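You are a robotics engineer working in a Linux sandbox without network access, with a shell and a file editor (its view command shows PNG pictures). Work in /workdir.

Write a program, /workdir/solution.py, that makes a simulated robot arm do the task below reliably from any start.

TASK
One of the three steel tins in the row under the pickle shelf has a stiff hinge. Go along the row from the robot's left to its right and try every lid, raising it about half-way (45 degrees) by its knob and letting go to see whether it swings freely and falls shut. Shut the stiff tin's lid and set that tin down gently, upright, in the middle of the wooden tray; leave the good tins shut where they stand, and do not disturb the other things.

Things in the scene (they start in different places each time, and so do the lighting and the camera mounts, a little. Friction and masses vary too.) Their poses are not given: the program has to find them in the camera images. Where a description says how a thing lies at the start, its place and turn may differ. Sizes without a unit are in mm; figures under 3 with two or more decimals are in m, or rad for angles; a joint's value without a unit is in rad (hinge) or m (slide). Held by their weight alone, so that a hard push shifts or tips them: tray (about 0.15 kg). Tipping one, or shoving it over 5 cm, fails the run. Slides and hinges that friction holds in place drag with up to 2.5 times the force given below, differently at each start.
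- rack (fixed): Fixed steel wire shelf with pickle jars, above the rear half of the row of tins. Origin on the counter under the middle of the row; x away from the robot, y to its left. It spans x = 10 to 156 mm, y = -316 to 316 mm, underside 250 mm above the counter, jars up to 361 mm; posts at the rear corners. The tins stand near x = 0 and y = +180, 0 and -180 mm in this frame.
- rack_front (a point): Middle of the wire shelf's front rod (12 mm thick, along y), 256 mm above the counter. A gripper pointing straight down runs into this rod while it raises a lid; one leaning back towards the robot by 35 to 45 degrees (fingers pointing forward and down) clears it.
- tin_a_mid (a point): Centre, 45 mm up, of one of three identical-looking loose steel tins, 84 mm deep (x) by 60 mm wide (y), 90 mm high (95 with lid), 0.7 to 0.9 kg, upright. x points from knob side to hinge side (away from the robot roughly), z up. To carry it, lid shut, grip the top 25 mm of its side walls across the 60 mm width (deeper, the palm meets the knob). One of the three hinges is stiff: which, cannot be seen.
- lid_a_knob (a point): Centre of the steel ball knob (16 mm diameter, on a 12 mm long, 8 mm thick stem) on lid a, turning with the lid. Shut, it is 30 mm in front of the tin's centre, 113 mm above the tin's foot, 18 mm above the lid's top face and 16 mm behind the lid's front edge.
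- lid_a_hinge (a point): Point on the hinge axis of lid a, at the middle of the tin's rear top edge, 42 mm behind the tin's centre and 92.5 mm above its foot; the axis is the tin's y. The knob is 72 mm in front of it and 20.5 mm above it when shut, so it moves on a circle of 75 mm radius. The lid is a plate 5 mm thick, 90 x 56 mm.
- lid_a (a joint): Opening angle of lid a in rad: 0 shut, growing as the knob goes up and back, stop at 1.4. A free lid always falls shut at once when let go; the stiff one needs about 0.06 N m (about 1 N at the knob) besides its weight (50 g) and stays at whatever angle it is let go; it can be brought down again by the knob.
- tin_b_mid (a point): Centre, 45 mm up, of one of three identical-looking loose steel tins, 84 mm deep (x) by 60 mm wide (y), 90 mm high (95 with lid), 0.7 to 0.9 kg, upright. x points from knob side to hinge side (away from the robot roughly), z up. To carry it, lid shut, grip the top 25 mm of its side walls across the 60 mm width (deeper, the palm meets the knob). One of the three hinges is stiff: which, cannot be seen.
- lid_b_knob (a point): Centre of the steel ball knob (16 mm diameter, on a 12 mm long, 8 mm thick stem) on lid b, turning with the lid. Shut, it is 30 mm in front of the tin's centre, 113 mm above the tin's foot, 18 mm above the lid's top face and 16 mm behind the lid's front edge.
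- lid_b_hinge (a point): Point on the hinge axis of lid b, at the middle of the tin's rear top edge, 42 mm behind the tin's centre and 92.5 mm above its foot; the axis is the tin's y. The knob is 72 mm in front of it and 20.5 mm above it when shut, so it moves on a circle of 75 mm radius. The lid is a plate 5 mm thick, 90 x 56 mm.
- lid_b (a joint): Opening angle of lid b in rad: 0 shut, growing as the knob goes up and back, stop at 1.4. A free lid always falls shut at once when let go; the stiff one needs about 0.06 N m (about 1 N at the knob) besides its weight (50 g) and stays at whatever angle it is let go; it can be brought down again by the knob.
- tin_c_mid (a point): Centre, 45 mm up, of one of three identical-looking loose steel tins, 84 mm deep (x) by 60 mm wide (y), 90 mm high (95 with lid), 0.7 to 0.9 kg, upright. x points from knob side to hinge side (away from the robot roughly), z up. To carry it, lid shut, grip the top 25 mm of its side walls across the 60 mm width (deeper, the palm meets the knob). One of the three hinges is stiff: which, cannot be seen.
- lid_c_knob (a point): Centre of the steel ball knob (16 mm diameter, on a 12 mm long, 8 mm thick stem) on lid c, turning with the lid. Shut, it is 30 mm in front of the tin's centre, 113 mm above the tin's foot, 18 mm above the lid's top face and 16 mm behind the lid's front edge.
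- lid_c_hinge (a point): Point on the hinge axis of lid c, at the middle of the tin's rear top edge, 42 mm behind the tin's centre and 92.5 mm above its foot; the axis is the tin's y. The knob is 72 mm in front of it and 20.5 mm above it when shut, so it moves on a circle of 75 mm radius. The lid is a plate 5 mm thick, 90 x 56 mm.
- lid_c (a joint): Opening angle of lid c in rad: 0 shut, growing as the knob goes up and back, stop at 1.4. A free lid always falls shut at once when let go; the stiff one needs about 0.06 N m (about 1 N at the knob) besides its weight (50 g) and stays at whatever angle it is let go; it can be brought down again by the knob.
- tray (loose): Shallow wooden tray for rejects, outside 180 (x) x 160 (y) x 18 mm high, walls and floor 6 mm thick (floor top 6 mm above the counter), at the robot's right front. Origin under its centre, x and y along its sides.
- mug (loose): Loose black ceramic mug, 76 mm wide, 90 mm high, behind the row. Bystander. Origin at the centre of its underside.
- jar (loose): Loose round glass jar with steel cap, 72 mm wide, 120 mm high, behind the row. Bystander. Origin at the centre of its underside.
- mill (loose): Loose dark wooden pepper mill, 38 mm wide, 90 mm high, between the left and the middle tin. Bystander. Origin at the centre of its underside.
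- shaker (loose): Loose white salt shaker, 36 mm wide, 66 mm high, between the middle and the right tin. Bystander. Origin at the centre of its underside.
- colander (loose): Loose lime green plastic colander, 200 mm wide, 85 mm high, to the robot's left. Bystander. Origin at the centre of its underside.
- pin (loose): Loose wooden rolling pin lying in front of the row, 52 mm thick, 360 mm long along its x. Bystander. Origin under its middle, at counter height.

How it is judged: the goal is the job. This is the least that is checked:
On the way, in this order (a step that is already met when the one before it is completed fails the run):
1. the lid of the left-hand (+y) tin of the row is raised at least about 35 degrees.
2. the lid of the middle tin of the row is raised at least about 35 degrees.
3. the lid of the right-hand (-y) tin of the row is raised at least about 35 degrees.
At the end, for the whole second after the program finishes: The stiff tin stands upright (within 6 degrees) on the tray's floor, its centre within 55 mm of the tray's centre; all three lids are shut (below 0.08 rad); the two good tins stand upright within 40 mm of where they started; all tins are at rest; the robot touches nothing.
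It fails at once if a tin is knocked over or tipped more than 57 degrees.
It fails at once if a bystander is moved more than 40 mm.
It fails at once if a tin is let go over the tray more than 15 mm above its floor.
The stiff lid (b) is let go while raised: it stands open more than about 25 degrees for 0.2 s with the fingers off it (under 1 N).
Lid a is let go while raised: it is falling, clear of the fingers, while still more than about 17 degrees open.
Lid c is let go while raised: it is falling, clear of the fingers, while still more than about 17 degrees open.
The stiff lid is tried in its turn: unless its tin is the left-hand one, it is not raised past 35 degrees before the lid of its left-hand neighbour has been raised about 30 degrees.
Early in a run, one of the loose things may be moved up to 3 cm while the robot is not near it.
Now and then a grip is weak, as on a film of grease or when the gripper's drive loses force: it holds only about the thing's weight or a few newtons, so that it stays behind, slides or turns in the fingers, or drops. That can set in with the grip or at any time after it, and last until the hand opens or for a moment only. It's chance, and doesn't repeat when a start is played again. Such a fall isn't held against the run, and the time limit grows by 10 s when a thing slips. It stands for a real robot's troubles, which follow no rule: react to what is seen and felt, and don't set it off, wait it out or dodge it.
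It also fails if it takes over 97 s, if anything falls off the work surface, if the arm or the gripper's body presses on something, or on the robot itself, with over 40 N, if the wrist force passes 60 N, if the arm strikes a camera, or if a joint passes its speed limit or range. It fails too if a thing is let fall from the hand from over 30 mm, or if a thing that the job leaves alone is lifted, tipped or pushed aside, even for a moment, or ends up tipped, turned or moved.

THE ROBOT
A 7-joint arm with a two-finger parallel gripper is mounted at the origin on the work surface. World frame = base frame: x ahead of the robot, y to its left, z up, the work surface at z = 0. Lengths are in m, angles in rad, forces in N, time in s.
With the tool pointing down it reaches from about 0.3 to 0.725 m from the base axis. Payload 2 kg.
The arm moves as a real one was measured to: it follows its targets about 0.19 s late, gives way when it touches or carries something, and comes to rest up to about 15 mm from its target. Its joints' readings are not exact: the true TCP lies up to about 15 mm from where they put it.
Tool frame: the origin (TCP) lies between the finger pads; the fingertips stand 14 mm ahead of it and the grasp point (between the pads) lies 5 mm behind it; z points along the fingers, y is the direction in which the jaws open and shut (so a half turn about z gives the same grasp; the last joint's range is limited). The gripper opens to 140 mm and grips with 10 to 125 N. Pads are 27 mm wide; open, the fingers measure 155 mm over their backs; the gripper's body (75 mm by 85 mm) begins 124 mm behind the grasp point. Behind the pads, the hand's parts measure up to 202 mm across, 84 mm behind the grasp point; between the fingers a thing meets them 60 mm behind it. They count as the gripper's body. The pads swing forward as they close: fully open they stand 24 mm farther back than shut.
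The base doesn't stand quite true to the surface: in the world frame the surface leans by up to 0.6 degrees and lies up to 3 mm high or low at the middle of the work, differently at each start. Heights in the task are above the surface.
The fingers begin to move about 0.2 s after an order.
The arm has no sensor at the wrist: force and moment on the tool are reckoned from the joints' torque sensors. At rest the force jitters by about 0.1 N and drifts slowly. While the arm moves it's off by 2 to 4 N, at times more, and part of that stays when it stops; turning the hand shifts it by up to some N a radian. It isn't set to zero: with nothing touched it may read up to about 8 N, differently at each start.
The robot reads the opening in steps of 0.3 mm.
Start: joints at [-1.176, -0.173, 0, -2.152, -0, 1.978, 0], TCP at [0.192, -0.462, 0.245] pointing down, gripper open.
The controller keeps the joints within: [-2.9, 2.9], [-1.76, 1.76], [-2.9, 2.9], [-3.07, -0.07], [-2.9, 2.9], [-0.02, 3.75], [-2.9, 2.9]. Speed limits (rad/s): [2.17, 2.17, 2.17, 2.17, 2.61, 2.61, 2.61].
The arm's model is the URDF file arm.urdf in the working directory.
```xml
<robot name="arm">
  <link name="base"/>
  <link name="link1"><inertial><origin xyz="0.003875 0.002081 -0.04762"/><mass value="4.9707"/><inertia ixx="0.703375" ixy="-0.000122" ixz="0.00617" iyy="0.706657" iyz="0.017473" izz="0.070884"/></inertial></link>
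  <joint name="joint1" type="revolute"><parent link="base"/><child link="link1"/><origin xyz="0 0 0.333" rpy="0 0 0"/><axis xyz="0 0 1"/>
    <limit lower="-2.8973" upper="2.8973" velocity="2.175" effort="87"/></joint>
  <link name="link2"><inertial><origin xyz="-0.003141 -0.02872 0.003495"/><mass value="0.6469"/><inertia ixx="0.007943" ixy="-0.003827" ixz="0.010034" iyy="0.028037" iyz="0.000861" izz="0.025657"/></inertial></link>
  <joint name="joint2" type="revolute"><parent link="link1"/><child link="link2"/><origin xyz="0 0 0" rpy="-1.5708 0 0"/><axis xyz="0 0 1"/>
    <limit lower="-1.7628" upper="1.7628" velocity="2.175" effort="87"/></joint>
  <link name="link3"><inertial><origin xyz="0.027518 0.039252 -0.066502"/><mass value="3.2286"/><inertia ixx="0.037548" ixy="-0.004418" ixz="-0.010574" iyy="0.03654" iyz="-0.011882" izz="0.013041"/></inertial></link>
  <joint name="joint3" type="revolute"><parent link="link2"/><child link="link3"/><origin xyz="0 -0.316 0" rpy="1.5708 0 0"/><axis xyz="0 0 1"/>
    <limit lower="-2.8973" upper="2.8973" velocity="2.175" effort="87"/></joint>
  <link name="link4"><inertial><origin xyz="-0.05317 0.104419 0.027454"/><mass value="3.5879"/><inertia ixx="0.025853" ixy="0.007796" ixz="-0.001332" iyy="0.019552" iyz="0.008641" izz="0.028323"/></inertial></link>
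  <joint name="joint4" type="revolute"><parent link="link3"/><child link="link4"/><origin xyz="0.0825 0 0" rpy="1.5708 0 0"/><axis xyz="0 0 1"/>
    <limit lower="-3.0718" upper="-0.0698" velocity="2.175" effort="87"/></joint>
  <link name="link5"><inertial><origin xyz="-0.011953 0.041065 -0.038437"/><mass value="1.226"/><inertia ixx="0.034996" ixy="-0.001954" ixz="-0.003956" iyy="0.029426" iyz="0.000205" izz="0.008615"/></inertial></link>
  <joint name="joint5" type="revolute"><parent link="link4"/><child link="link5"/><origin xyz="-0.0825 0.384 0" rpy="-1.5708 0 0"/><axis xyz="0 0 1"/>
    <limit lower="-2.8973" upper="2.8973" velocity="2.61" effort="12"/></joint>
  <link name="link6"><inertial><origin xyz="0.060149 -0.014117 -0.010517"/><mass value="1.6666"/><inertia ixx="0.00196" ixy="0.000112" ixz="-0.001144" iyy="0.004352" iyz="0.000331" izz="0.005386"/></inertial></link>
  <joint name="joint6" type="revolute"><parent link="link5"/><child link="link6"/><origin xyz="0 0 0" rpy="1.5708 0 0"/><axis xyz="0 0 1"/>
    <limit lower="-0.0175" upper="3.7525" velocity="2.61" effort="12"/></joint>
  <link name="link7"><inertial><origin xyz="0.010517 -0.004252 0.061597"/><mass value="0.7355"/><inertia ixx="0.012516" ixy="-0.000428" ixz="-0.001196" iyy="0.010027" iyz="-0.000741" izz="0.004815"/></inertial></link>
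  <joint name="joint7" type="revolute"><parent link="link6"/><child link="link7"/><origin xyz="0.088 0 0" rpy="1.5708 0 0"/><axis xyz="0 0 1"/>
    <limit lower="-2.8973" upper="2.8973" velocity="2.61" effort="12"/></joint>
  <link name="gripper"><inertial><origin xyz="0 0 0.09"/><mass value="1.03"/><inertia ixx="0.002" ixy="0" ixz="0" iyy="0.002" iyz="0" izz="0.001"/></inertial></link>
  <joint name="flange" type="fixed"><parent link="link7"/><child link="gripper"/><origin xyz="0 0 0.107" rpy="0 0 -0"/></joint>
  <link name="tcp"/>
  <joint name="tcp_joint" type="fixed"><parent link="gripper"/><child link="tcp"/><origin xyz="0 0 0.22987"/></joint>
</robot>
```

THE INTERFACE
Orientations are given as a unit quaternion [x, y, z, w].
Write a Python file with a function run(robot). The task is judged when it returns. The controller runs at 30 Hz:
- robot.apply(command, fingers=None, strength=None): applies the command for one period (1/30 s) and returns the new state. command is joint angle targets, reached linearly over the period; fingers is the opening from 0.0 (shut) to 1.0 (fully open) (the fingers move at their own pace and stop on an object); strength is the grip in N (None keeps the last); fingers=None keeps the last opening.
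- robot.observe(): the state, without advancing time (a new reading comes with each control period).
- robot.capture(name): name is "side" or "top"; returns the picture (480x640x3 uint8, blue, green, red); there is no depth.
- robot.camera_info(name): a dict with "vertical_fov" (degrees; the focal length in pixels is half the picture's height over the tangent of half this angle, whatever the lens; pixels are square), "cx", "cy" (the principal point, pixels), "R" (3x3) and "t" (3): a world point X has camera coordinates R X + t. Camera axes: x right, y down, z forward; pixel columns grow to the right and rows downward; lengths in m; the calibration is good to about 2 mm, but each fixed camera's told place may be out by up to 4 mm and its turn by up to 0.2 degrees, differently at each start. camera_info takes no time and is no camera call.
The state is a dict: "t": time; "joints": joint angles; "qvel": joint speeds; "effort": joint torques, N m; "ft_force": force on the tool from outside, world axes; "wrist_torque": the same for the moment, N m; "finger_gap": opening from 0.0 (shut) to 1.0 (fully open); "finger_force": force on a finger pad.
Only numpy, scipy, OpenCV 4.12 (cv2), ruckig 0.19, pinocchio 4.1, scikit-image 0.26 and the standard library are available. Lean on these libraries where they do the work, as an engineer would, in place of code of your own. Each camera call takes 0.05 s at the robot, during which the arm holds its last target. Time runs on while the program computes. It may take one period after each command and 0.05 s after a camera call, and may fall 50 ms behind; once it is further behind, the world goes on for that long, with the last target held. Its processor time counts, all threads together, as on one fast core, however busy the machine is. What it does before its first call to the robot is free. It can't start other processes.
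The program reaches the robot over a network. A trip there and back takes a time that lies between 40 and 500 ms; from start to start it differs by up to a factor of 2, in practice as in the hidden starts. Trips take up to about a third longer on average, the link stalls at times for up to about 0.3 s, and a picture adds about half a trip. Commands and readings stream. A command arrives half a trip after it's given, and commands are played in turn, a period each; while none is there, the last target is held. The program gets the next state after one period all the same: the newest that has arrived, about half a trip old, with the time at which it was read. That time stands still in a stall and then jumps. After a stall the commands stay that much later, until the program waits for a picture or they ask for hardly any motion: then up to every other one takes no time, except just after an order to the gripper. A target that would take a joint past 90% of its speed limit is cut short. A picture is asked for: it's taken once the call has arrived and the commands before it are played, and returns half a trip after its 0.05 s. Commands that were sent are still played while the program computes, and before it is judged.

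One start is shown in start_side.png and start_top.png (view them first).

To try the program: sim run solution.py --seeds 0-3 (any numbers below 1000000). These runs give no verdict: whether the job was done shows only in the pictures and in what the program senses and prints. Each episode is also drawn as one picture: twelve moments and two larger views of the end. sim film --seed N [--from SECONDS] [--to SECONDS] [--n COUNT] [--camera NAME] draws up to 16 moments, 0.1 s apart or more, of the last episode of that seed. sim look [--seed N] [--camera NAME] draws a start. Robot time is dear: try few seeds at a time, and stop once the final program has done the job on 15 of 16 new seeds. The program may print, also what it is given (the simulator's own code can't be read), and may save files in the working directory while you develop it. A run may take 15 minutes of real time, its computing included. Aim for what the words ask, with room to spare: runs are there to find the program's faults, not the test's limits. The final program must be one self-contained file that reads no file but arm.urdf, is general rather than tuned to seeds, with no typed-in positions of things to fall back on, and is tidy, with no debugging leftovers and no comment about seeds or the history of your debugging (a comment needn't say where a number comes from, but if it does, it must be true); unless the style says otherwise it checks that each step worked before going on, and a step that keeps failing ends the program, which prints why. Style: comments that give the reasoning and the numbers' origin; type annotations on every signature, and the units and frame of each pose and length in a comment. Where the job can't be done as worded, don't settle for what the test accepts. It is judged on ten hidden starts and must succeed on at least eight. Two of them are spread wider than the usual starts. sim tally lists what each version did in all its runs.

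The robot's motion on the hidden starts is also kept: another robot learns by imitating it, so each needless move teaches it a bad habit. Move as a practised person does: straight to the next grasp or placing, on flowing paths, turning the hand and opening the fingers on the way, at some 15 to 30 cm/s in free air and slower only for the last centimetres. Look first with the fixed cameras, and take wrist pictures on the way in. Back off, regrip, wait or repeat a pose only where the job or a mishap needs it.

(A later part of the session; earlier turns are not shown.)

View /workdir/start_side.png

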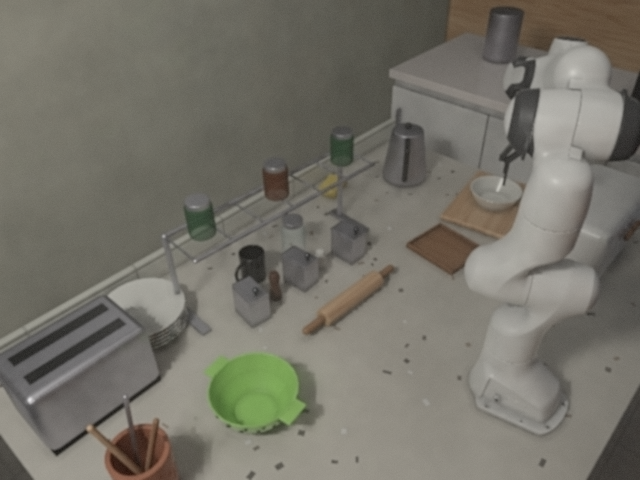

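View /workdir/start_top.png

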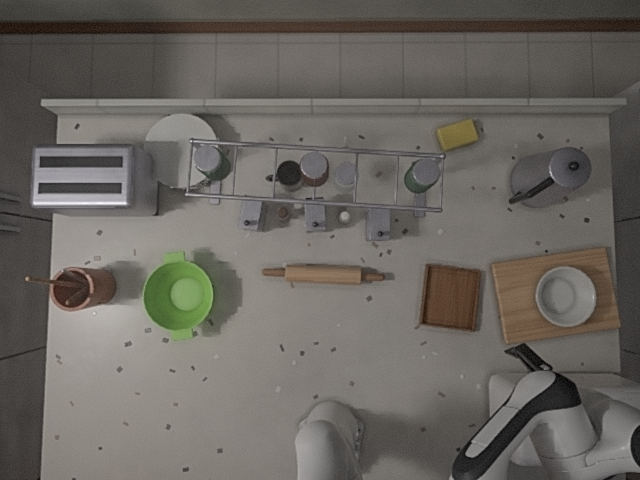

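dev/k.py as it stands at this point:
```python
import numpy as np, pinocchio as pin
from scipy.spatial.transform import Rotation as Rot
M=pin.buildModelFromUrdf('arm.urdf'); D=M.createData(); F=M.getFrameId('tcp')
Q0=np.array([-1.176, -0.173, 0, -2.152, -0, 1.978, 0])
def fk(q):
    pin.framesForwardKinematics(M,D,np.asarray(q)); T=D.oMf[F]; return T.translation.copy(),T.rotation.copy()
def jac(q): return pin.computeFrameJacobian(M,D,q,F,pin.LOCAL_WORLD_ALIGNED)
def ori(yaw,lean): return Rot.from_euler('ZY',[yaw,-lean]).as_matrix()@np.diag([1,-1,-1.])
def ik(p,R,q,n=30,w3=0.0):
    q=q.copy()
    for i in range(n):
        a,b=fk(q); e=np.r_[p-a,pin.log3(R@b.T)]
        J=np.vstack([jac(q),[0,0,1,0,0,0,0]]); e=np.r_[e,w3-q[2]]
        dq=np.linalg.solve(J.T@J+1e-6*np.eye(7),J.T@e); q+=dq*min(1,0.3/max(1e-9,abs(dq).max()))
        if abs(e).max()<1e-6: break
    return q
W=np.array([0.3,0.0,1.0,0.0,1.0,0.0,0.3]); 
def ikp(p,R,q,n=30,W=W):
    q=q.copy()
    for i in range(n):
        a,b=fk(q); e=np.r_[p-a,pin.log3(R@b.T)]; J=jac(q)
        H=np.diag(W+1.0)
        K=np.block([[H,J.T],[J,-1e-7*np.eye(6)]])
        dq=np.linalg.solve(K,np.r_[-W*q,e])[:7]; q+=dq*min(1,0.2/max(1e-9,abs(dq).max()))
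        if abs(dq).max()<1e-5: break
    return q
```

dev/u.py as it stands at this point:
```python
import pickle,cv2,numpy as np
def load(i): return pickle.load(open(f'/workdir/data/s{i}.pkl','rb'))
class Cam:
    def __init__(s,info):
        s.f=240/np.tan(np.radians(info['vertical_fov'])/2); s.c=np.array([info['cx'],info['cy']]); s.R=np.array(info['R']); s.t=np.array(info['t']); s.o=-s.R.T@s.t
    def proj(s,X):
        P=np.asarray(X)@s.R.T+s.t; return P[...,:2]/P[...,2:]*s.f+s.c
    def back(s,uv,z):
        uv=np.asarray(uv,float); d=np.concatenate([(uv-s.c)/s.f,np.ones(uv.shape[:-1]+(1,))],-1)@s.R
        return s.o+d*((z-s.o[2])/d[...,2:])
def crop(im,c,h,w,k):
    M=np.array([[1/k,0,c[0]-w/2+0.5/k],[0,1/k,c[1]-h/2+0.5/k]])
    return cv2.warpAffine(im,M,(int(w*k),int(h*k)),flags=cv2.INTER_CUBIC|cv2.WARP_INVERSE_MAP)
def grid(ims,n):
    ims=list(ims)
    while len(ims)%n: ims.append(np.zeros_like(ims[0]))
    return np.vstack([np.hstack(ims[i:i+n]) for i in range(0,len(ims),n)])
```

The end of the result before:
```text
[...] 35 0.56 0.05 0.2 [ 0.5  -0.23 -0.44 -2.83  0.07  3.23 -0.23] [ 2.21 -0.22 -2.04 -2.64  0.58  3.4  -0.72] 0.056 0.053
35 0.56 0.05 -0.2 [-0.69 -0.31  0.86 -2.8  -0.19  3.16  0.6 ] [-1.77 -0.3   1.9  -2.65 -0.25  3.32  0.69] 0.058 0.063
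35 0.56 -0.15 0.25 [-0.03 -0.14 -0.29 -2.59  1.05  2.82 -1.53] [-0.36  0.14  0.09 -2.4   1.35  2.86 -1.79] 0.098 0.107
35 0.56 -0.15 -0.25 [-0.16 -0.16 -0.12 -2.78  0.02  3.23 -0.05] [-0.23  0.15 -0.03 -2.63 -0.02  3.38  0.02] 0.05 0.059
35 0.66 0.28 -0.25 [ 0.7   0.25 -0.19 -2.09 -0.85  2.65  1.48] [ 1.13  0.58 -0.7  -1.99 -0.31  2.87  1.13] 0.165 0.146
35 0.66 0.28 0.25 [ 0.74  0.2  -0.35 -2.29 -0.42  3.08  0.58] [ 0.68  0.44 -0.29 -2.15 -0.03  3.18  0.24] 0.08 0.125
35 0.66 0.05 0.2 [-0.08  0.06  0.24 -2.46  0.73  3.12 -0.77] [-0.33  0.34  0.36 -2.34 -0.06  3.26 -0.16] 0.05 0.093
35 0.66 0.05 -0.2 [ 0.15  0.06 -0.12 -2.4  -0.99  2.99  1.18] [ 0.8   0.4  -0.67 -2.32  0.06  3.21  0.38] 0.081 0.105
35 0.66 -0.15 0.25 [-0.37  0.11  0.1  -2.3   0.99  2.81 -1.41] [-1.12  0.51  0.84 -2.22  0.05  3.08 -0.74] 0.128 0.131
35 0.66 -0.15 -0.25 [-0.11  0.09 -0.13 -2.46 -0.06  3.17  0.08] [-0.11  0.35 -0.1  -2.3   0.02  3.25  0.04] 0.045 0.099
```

```bash
cd /workdir; cat >> dev/k.py <<'E'
def iks(p,R,q0,wl=0.3,n=4):
    q=q0.copy()
    for i in range(n):
        a,b=fk(q); J=jac(q); Wo=np.diag([3,wl,3])@R.T
        A=np.vstack([100*J[:3],Wo@J[3:],0.25*np.eye(7),np.diag([0,0,.1,0,.04,0,0])])
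        e=np.r_[100*(p-a),Wo@pin.log3(R@b.T),0.25*(q0-q),-np.array([0,0,.1,0,.04,0,0])*q]
        q+=np.linalg.lstsq(A,e,rcond=None)[0]
    return q
E
cat dev/k.py > dev/e1.py; cat >> dev/e1.py <<'E'
import pickle
from scipy.spatial.transform import Slerp
def run(robot):
    log=[];pics=[]
    st={'q':Q0.copy(),'p':fk(Q0)[0],'R':fk(Q0)[1]}
    def step(q,f=None):
        s=robot.apply(q,f,20); log.append((q.copy(),s,f)); st['q']=q
    def move(p,R,T,f=None):
        p0=st['p'];sl=Slerp([0,1],Rot.from_matrix([st['R'],R])); n=int(T*30)
        for i in range(1,n+1):
            u=i/n;u=u**3*(10-15*u+6*u*u)
            step(iks(p0+(p-p0)*u,sl(min(u,1)).as_matrix(),st['q'],1.0,2),f)
        st['p']=p;st['R']=R
    def hold(T,f=None):
        for i in range(int(T*30)): step(st['q'],f)
    def snap():
        a=robot.capture('top');b=robot.capture('side');pics.append((a,b,robot.observe()))
    K=np.array([[0.588,0.242,.113],[0.565,0.056,.113],[0.55,-0.128,.113]]); yaws=[-0.2,0,-0.1]
    snap()
    for k,(kn,yaw) in enumerate(zip(K,yaws)):
        R=ori(yaw,np.radians(32)); p=kn-R[:,2]*0.055
        move(p,R,3.5 if k==0 else 1.3,0.3); hold(1.0); snap()
        if k==1:
            for d in np.eye(3):
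                for m in (1,2,0):
                    move(p+d*0.004*m*(-1 if d[0] else 1),R,0.3); hold(0.6)
            hold(1.0,0.0); snap(); hold(1.2,0.12); snap(); hold(1.5,0.6); snap(); hold(1.2,0.3)
        if k==2:
            move(p+[-0.03,0,0.05],R,1.2); hold(0.8); move(p,R,1.2); hold(0.8); snap()
    pickle.dump((log,pics,robot.camera_info('top'),robot.camera_info('side')),open('data/e1.pkl','wb'))
E
sim run dev/e1.py --seeds 0; cd dev; cat > plot.py <<'E'
import cv2,numpy as np
COL=[(0,0,255),(0,160,0),(255,0,0),(0,160,200),(200,0,200),(160,160,0),(0,0,0)]
def panel(t,Y,title='',w=1800,h=260,lim=None):
    Y=np.asarray(Y,float).reshape(len(t),-1); im=np.full((h,w,3),255,np.uint8); lo,hi=lim or (Y.min(),Y.max()+1e-9)
    X=lambda x:(50+(np.asarray(x)-t[0])/(t[-1]-t[0])*(w-60)); V=lambda y:(h-15-(np.asarray(y)-lo)/(hi-lo)*(h-25))
    st=10**np.floor(np.log10((hi-lo)/2)); st*=2 if (hi-lo)/st>10 else 1
    for y in np.arange(np.ceil(lo/st)*st,hi,st): cv2.line(im,(50,int(V(y))),(w,int(V(y))),(220,)*3 if abs(y)>1e-9 else (120,)*3); cv2.putText(im,'%.3g'%y,(2,int(V(y))+4),0,0.4,(0,0,0))
    for x in np.arange(np.ceil(t[0]),t[-1]): cv2.line(im,(int(X(x)),0),(int(X(x)),h),(230,)*3); cv2.putText(im,'%d'%x,(int(X(x)),h-2),0,0.4,(0,0,0))
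    for i in range(Y.shape[1]): cv2.polylines(im,[np.c_[X(t),V(Y[:,i])].astype(np.int32)],False,COL[i%7],1,cv2.LINE_AA)
    cv2.putText(im,title,(60,15),0,0.55,(0,0,0)); return im
E
cd ..; python - <<'E'
import sys; sys.path.insert(0,'dev')
from k import *; from u import *; from plot import *
log,pics,it,isd=pickle.load(open('data/e1.pkl','rb'))
t=np.array([l[1]['t'] for l in log]); qc=np.array([l[0] for l in log]); q=np.array([l[1]['joints'] for l in log])
pc=np.array([fk(x)[0] for x in qc]); p=np.array([fk(x)[0] for x in q]); f=np.array([l[1]['ft_force'] for l in log])
cv2.imwrite('/tmp/a.png',np.vstack([panel(t,(p-pc)*1e3,'p-pc',lim=(-20,20)),panel(t,np.c_[p-pc[240],pc-pc[240]]*1e3,'p,pc',lim=(-20,20)),panel(t,(q-qc)*1e3,'q-qc',lim=(-50,50)),panel(t,f,'f'),panel(t,[[l[1]['finger_gap']] for l in log],'gap'),panel(t,q,'q')]))
ct,cs=Cam(it),Cam(isd);T=[];S=[]
for a,b,s in pics[1:]:
    x=fk(s['joints'])[0]; T.append(crop(a,ct.proj(x),80,80,6)); S.append(crop(b,cs.proj(x),80,80,6))
    for im in (T[-1],S[-1]): cv2.circle(im,(240,240),3,(0,0,255),-1)
cv2.imwrite('/tmp/b.png',cv2.convertScaleAbs(grid(T+[T[0]*0]+S,4),alpha=1.5))
cv2.imwrite('/tmp/c.png',grid([p[0] for p in pics[1:3]+pics[-1:]]+[p[1] for p in pics[1:3]+pics[-1:]],3))
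E
```

View /tmp/a.png

View /tmp/b.png

View /tmp/c.png

```text
seed 0: ran (29.49 s)
  peaks (forces smoothed over 0.04 s; joint_speed as a share of its limit): {'wrist_N': 1.54, 'joint_speed': 0.46}
seed 0 drawn, picture: /workdir/pics/film_19_0.png
1 run
```

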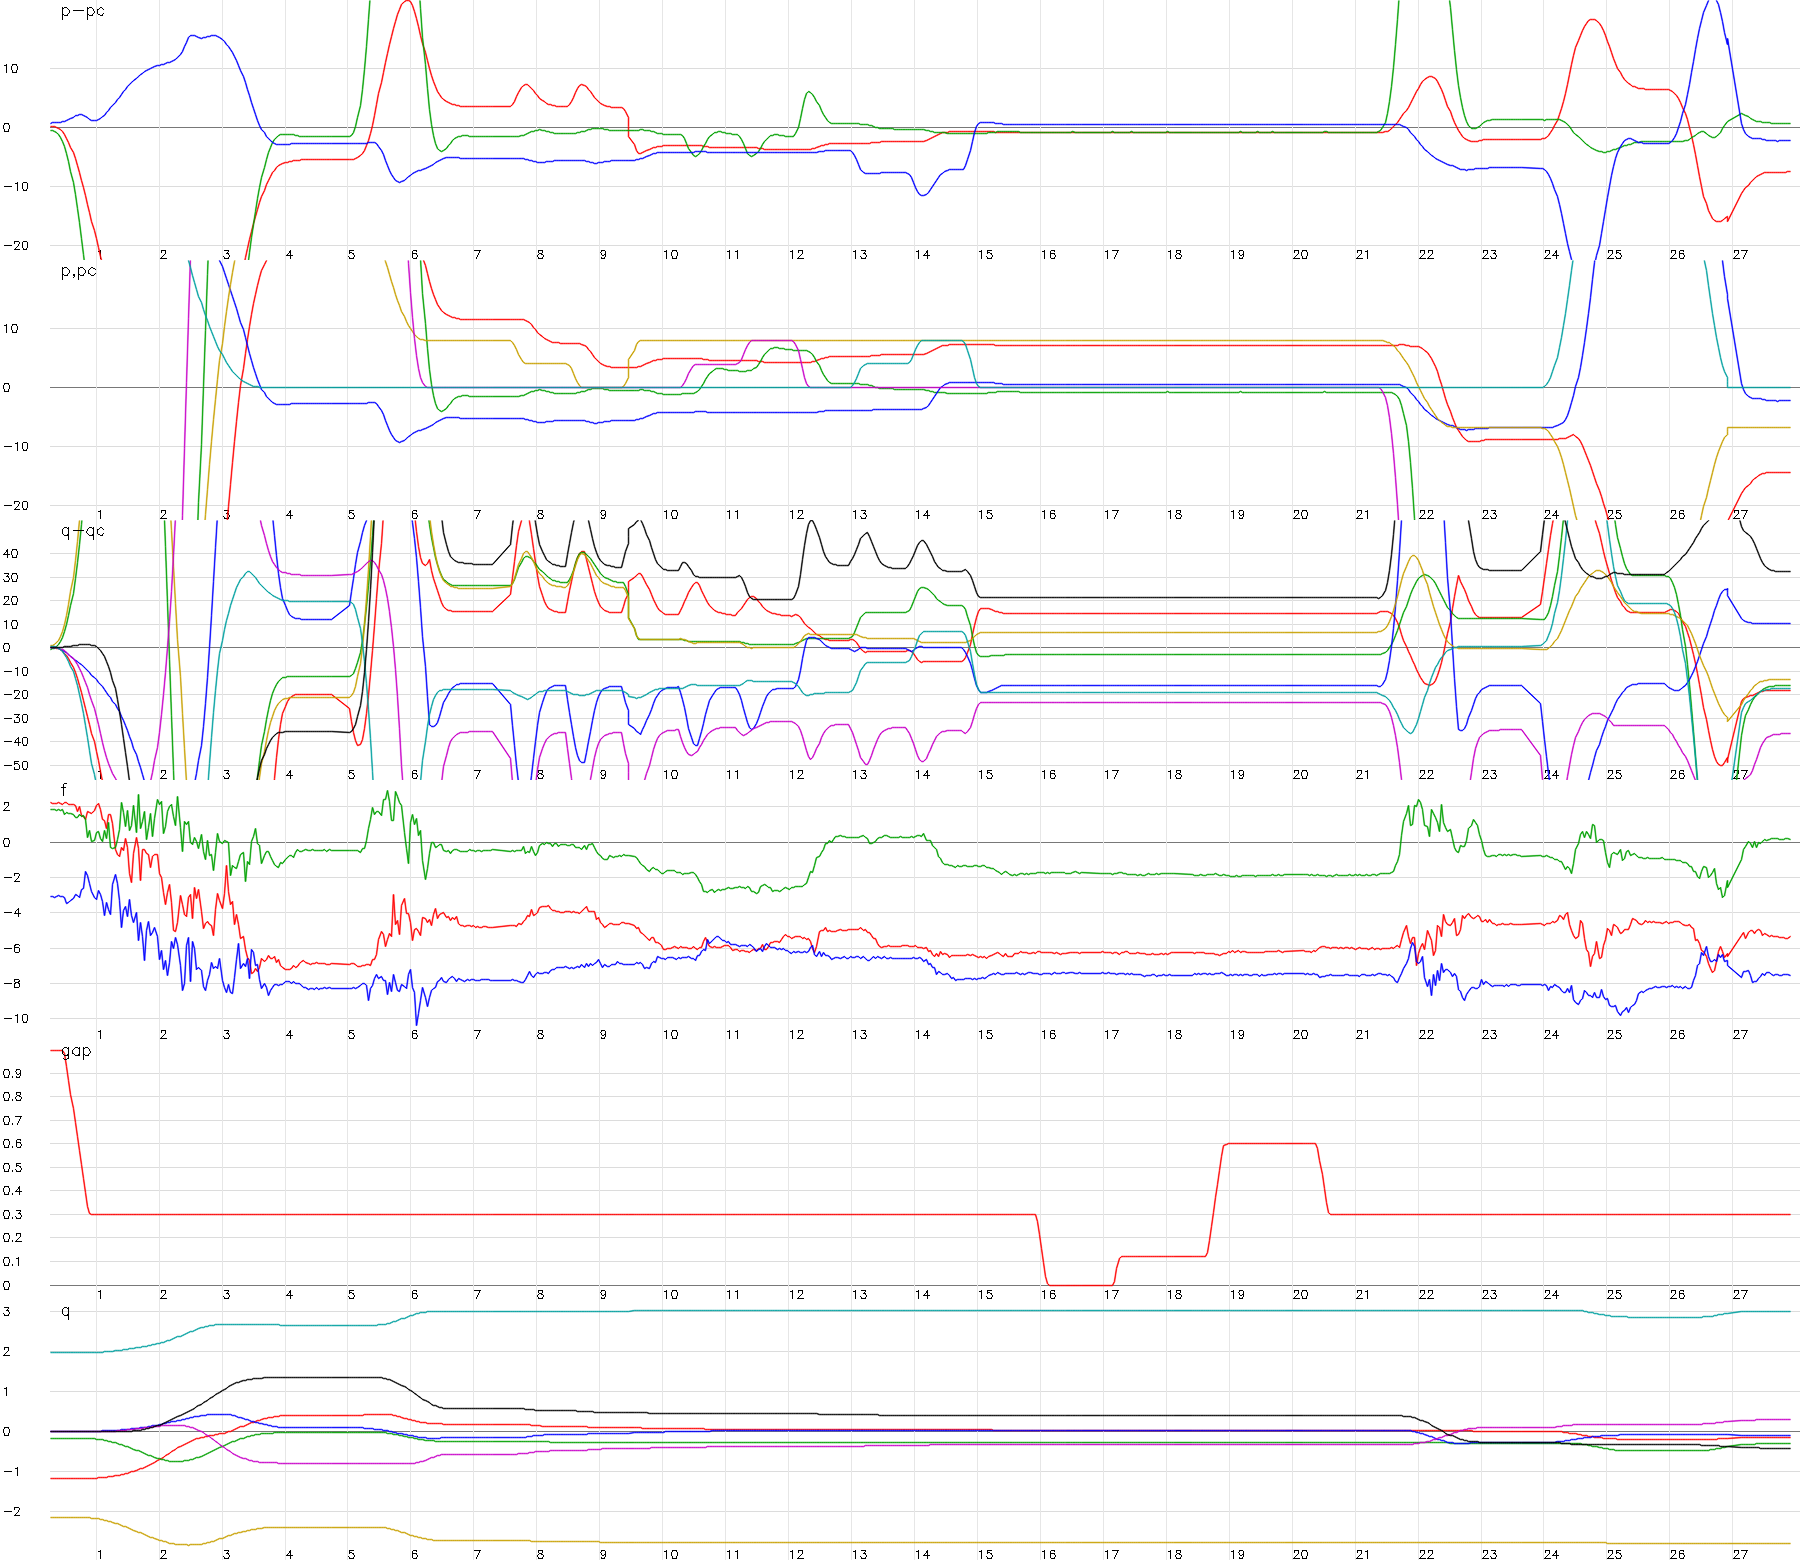

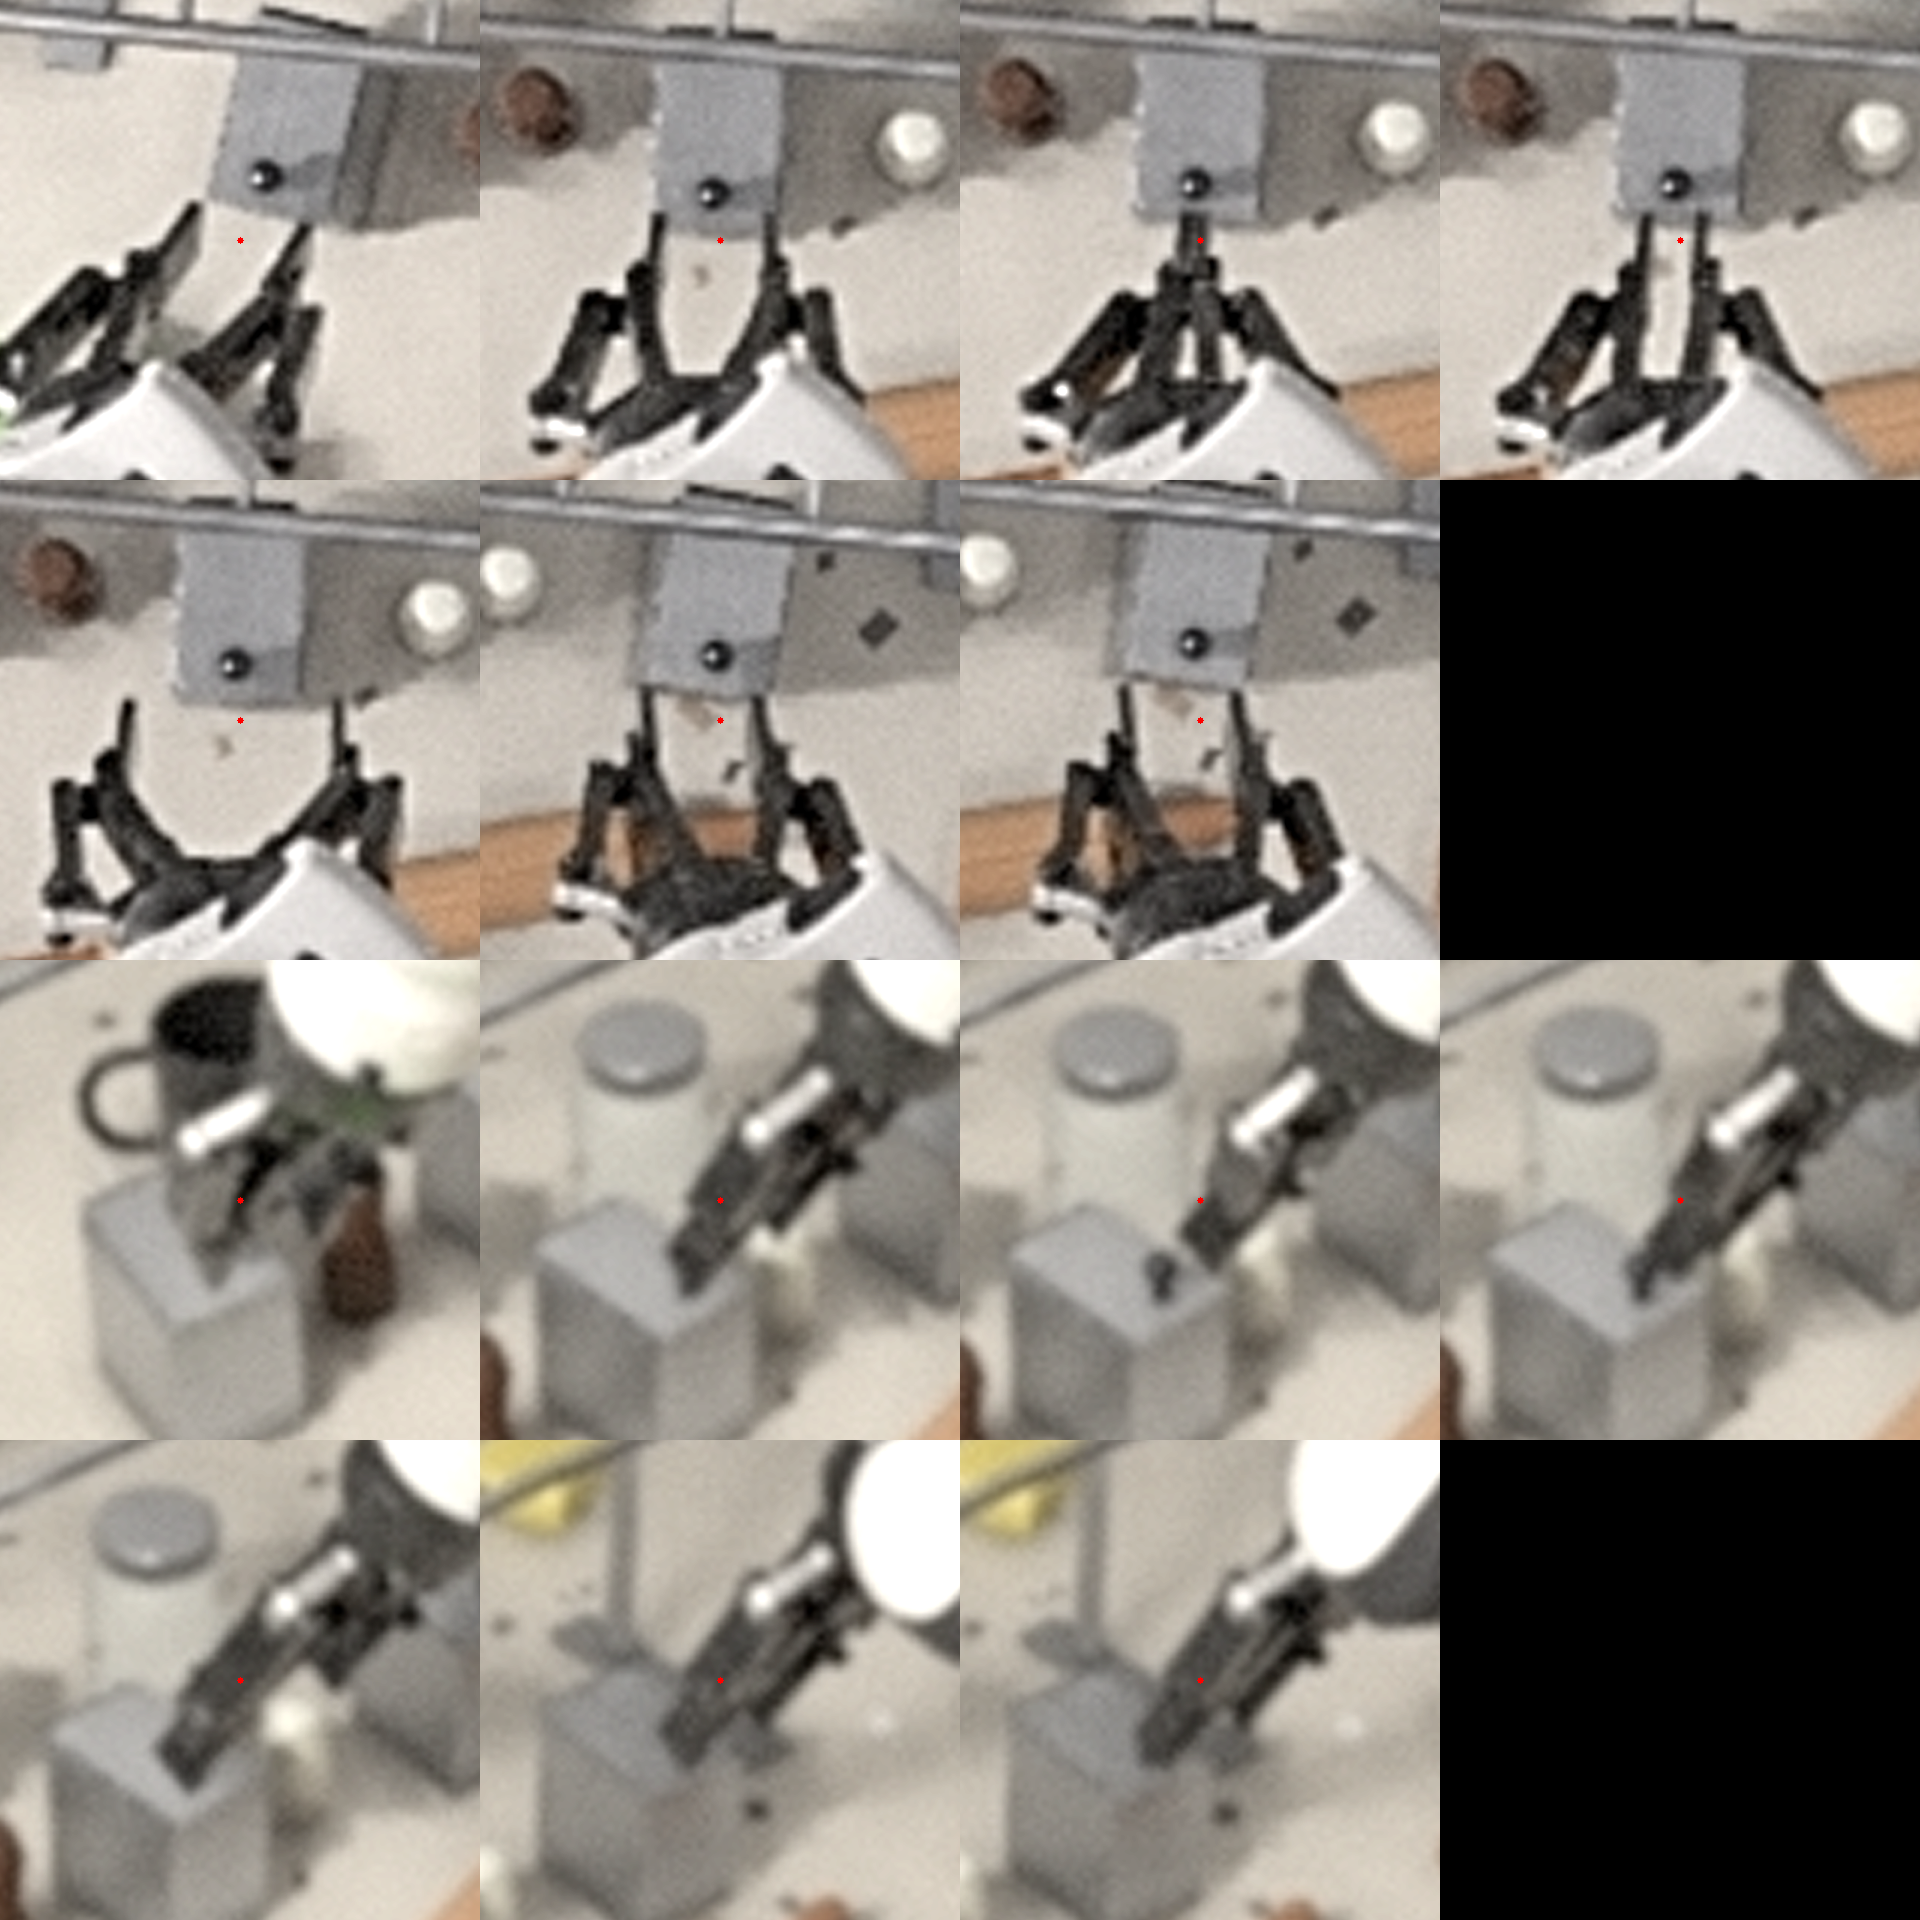

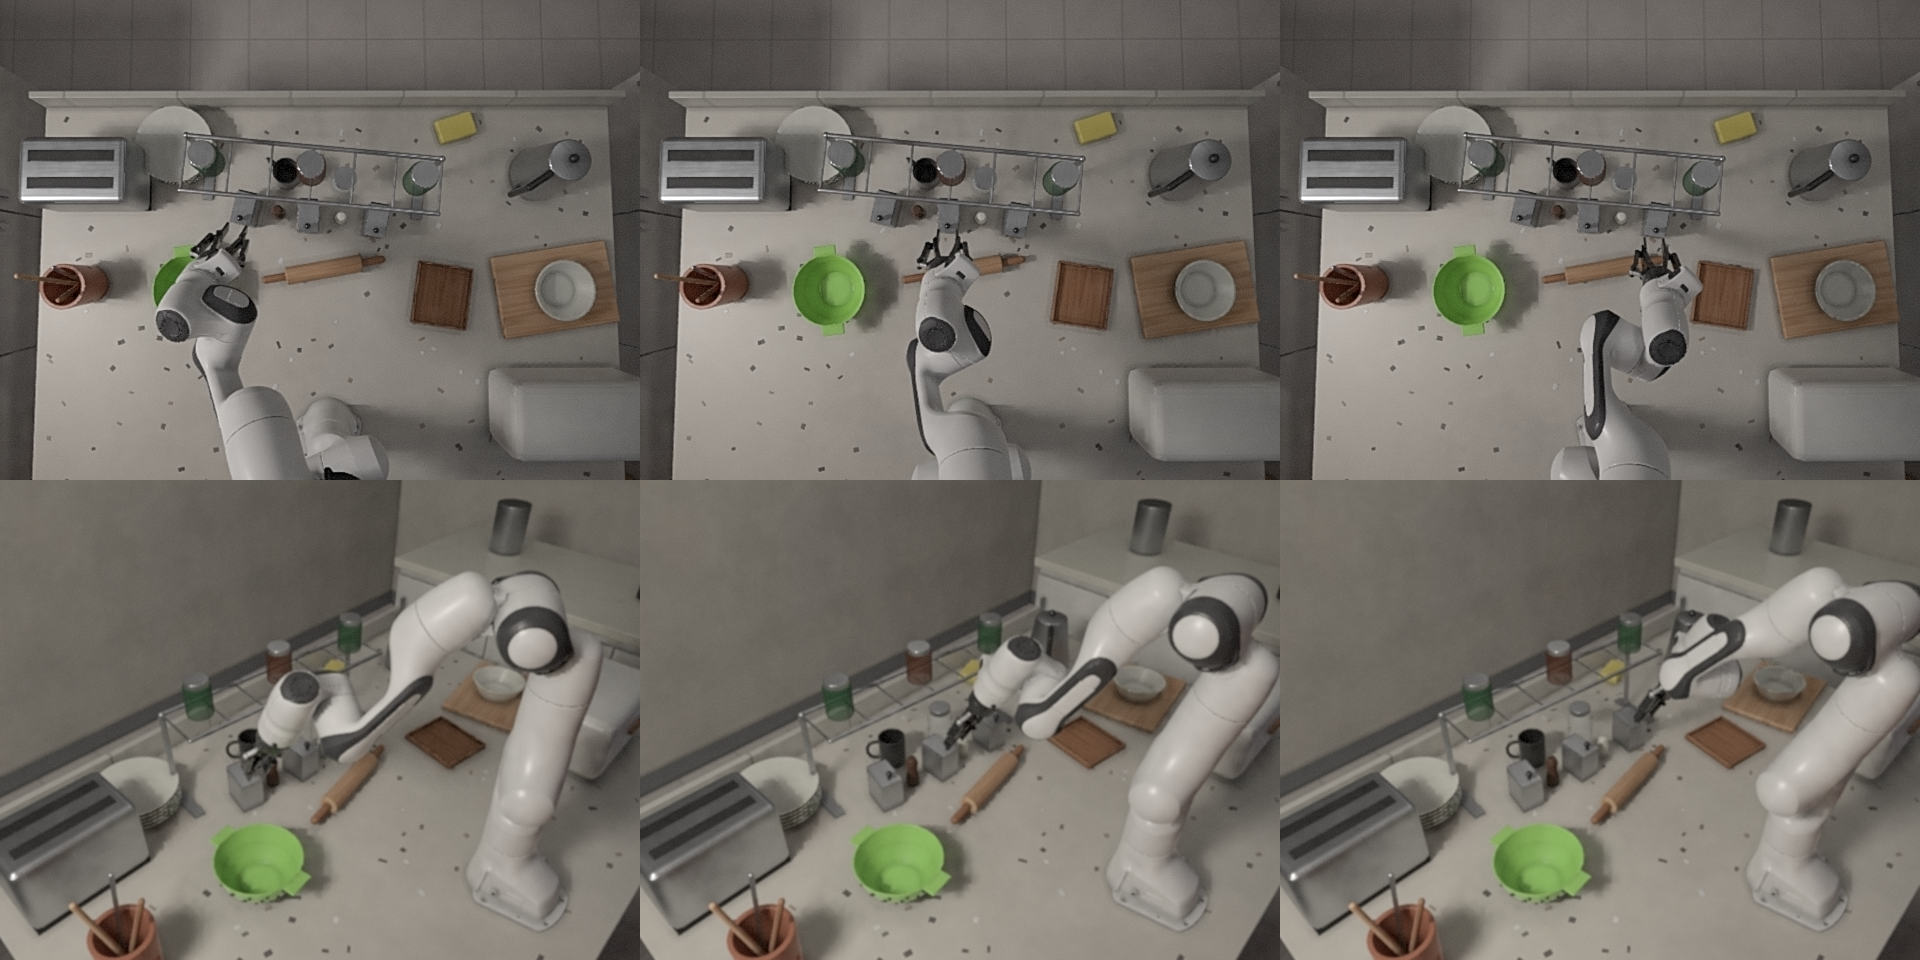

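```bash
cd /workdir; cat > dev/id.py <<'E'
import sys; sys.path.insert(0,'dev')
from k import *; from u import *; from plot import *
from scipy.optimize import least_squares
np.set_printoptions(precision=3,suppress=True,linewidth=160)
log,pics,it,isd=pickle.load(open('data/e1.pkl','rb'))
t=np.array([l[1]['t'] for l in log]); qc=np.array([l[0] for l in log]); q=np.array([l[1]['joints'] for l in log]); v=np.array([l[1]['qvel'] for l in log]); ef=np.array([l[1]['effort'] for l in log])
print(np.round(np.diff(t)[:60]*30,2))
g=np.array([pin.computeGeneralizedGravity(M,D,x).copy() for x in q]); Js=np.array([jac(x) for x in q])
a=np.gradient(cv2.GaussianBlur(v,(1,5),0),1/30,axis=0)
inert=np.array([pin.rnea(M,D,x,y,z).copy() for x,y,z in zip(q,v,a)])-g
for n in (1,1.5,2,2.5,3,3.5,4):
    idx=np.arange(len(t)); qd=np.array([np.interp(idx-n,idx,qc[:,j]) for j in range(7)]).T
    e=qd-q; mov=np.abs(v)>0.02
    def res(x,full=False):
        Kq=x[:7];Dq=x[7:14];f=x[14:21];kx,kr,dx,dr,off=x[21:26]
        J=Js.copy()
        for i in range(len(J)): pass
        J[:,:3]+=np.cross(J[:,3:].transpose(0,2,1),(Z*off)[:,None]).transpose(0,2,1)
        w=np.einsum('nij,nj->ni',J,e)*np.r_[[kx]*3,[kr]*3]-np.einsum('nij,nj->ni',J,v)*np.r_[[dx]*3,[dr]*3]
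        tau=Kq*e-Dq*v+np.einsum('nij,ni->nj',J,w)-inert
        if full: return tau
        return np.r_[((tau-f*np.sign(v))[mov]),(Kq-[40,30,50,25,35,25,10])*3]
    Z=np.array([fk(x)[1][:,2] for x in q])
    r=least_squares(res,np.r_[40,30,50,25,35,25,10,4,6,5,5,3,2,1,[.5]*7,400,15,37,2,-.2],loss='soft_l1',f_scale=0.1)
    print(n,r.cost,r.x)
    if n==2.5: tau=res(r.x,True)
cv2.imwrite('/tmp/a.png',np.vstack([panel(t,np.c_[tau[:,j],(ef-g-inert)[:,j]-(ef-g-inert)[:,j].mean(),np.clip(v[:,j]*10,-2,2)],'j%d'%j,h=220) for j in range(7)]))
E
python dev/id.py
```

View /tmp/a.png

```text
[1. 1. 1. 1. 1. 1. 1. 1. 1. 1. 1. 1. 1. 1. 1. 1. 1. 1. 1. 1. 1. 1. 1. 1. 1. 1. 1. 1. 1. 1. 1. 1. 1. 1. 1. 1. 1. 1. 1. 1. 1. 1. 1. 1. 1. 1. 1. 1. 1. 1. 1. 1. 1.
 1. 1. 1. 1. 1. 1. 1.]
1 46.23951807772405 [39.962 27.056 49.891 20.042 21.485 24.964  9.943  8.811  6.973  9.514  6.061  4.374  5.301  2.009  0.551  0.718  0.582  0.397  0.71   0.34   0.307 38.305
 -4.981  3.885 -0.759 -0.055]
1.5 39.27599654427345 [39.974 29.907 49.949 24.94  34.928 24.977  9.968  8.301  7.366  8.849  7.153  6.445  4.87   1.874  0.556  0.863  0.622  0.48   1.157  0.364  0.315 57.155
 -2.83   5.887 -0.239 -0.066]
2 32.64393011790916 [39.982 29.962 49.968 24.968 34.962 24.985  9.979  7.758  7.071  8.243  6.909  5.885  4.387  1.741  0.576  0.96   0.645  0.503  1.172  0.403  0.324 87.543
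 -0.399  9.211  0.265 -0.121]
2.5 27.36666976131323 [ 39.988  29.976  49.977  24.98   34.973  24.99    9.987   7.174   6.757   7.578   6.632   5.286   3.858   1.606   0.602   1.061   0.663   0.544   1.185
   0.439   0.333 127.803   1.548  13.149   0.652  -0.163]
3 23.384926724404114 [ 39.992  29.98   49.985  24.988  34.981  24.995   9.993   6.595   6.441   6.928   6.351   4.687   3.321   1.471   0.622   1.212   0.669   0.59    1.202
   0.48    0.342 183.016   3.684  17.882   0.981  -0.195]
3.5 21.111307408417357 [ 39.994  29.982  49.991  24.993  34.987  24.998   9.996   5.963   6.17    6.247   6.06    4.051   2.808   1.331   0.645   1.379   0.678   0.609   1.219
   0.518   0.349 245.391   5.856  21.838   1.211  -0.214]
4 21.284469496322473 [ 39.997  29.983  49.997  24.997  34.99   25.      9.997   5.231   6.056   5.446   5.759   3.448   2.401   1.168   0.68    1.506   0.693   0.651   1.226
   0.522   0.351 305.822   6.616  24.183   1.169  -0.228]
```

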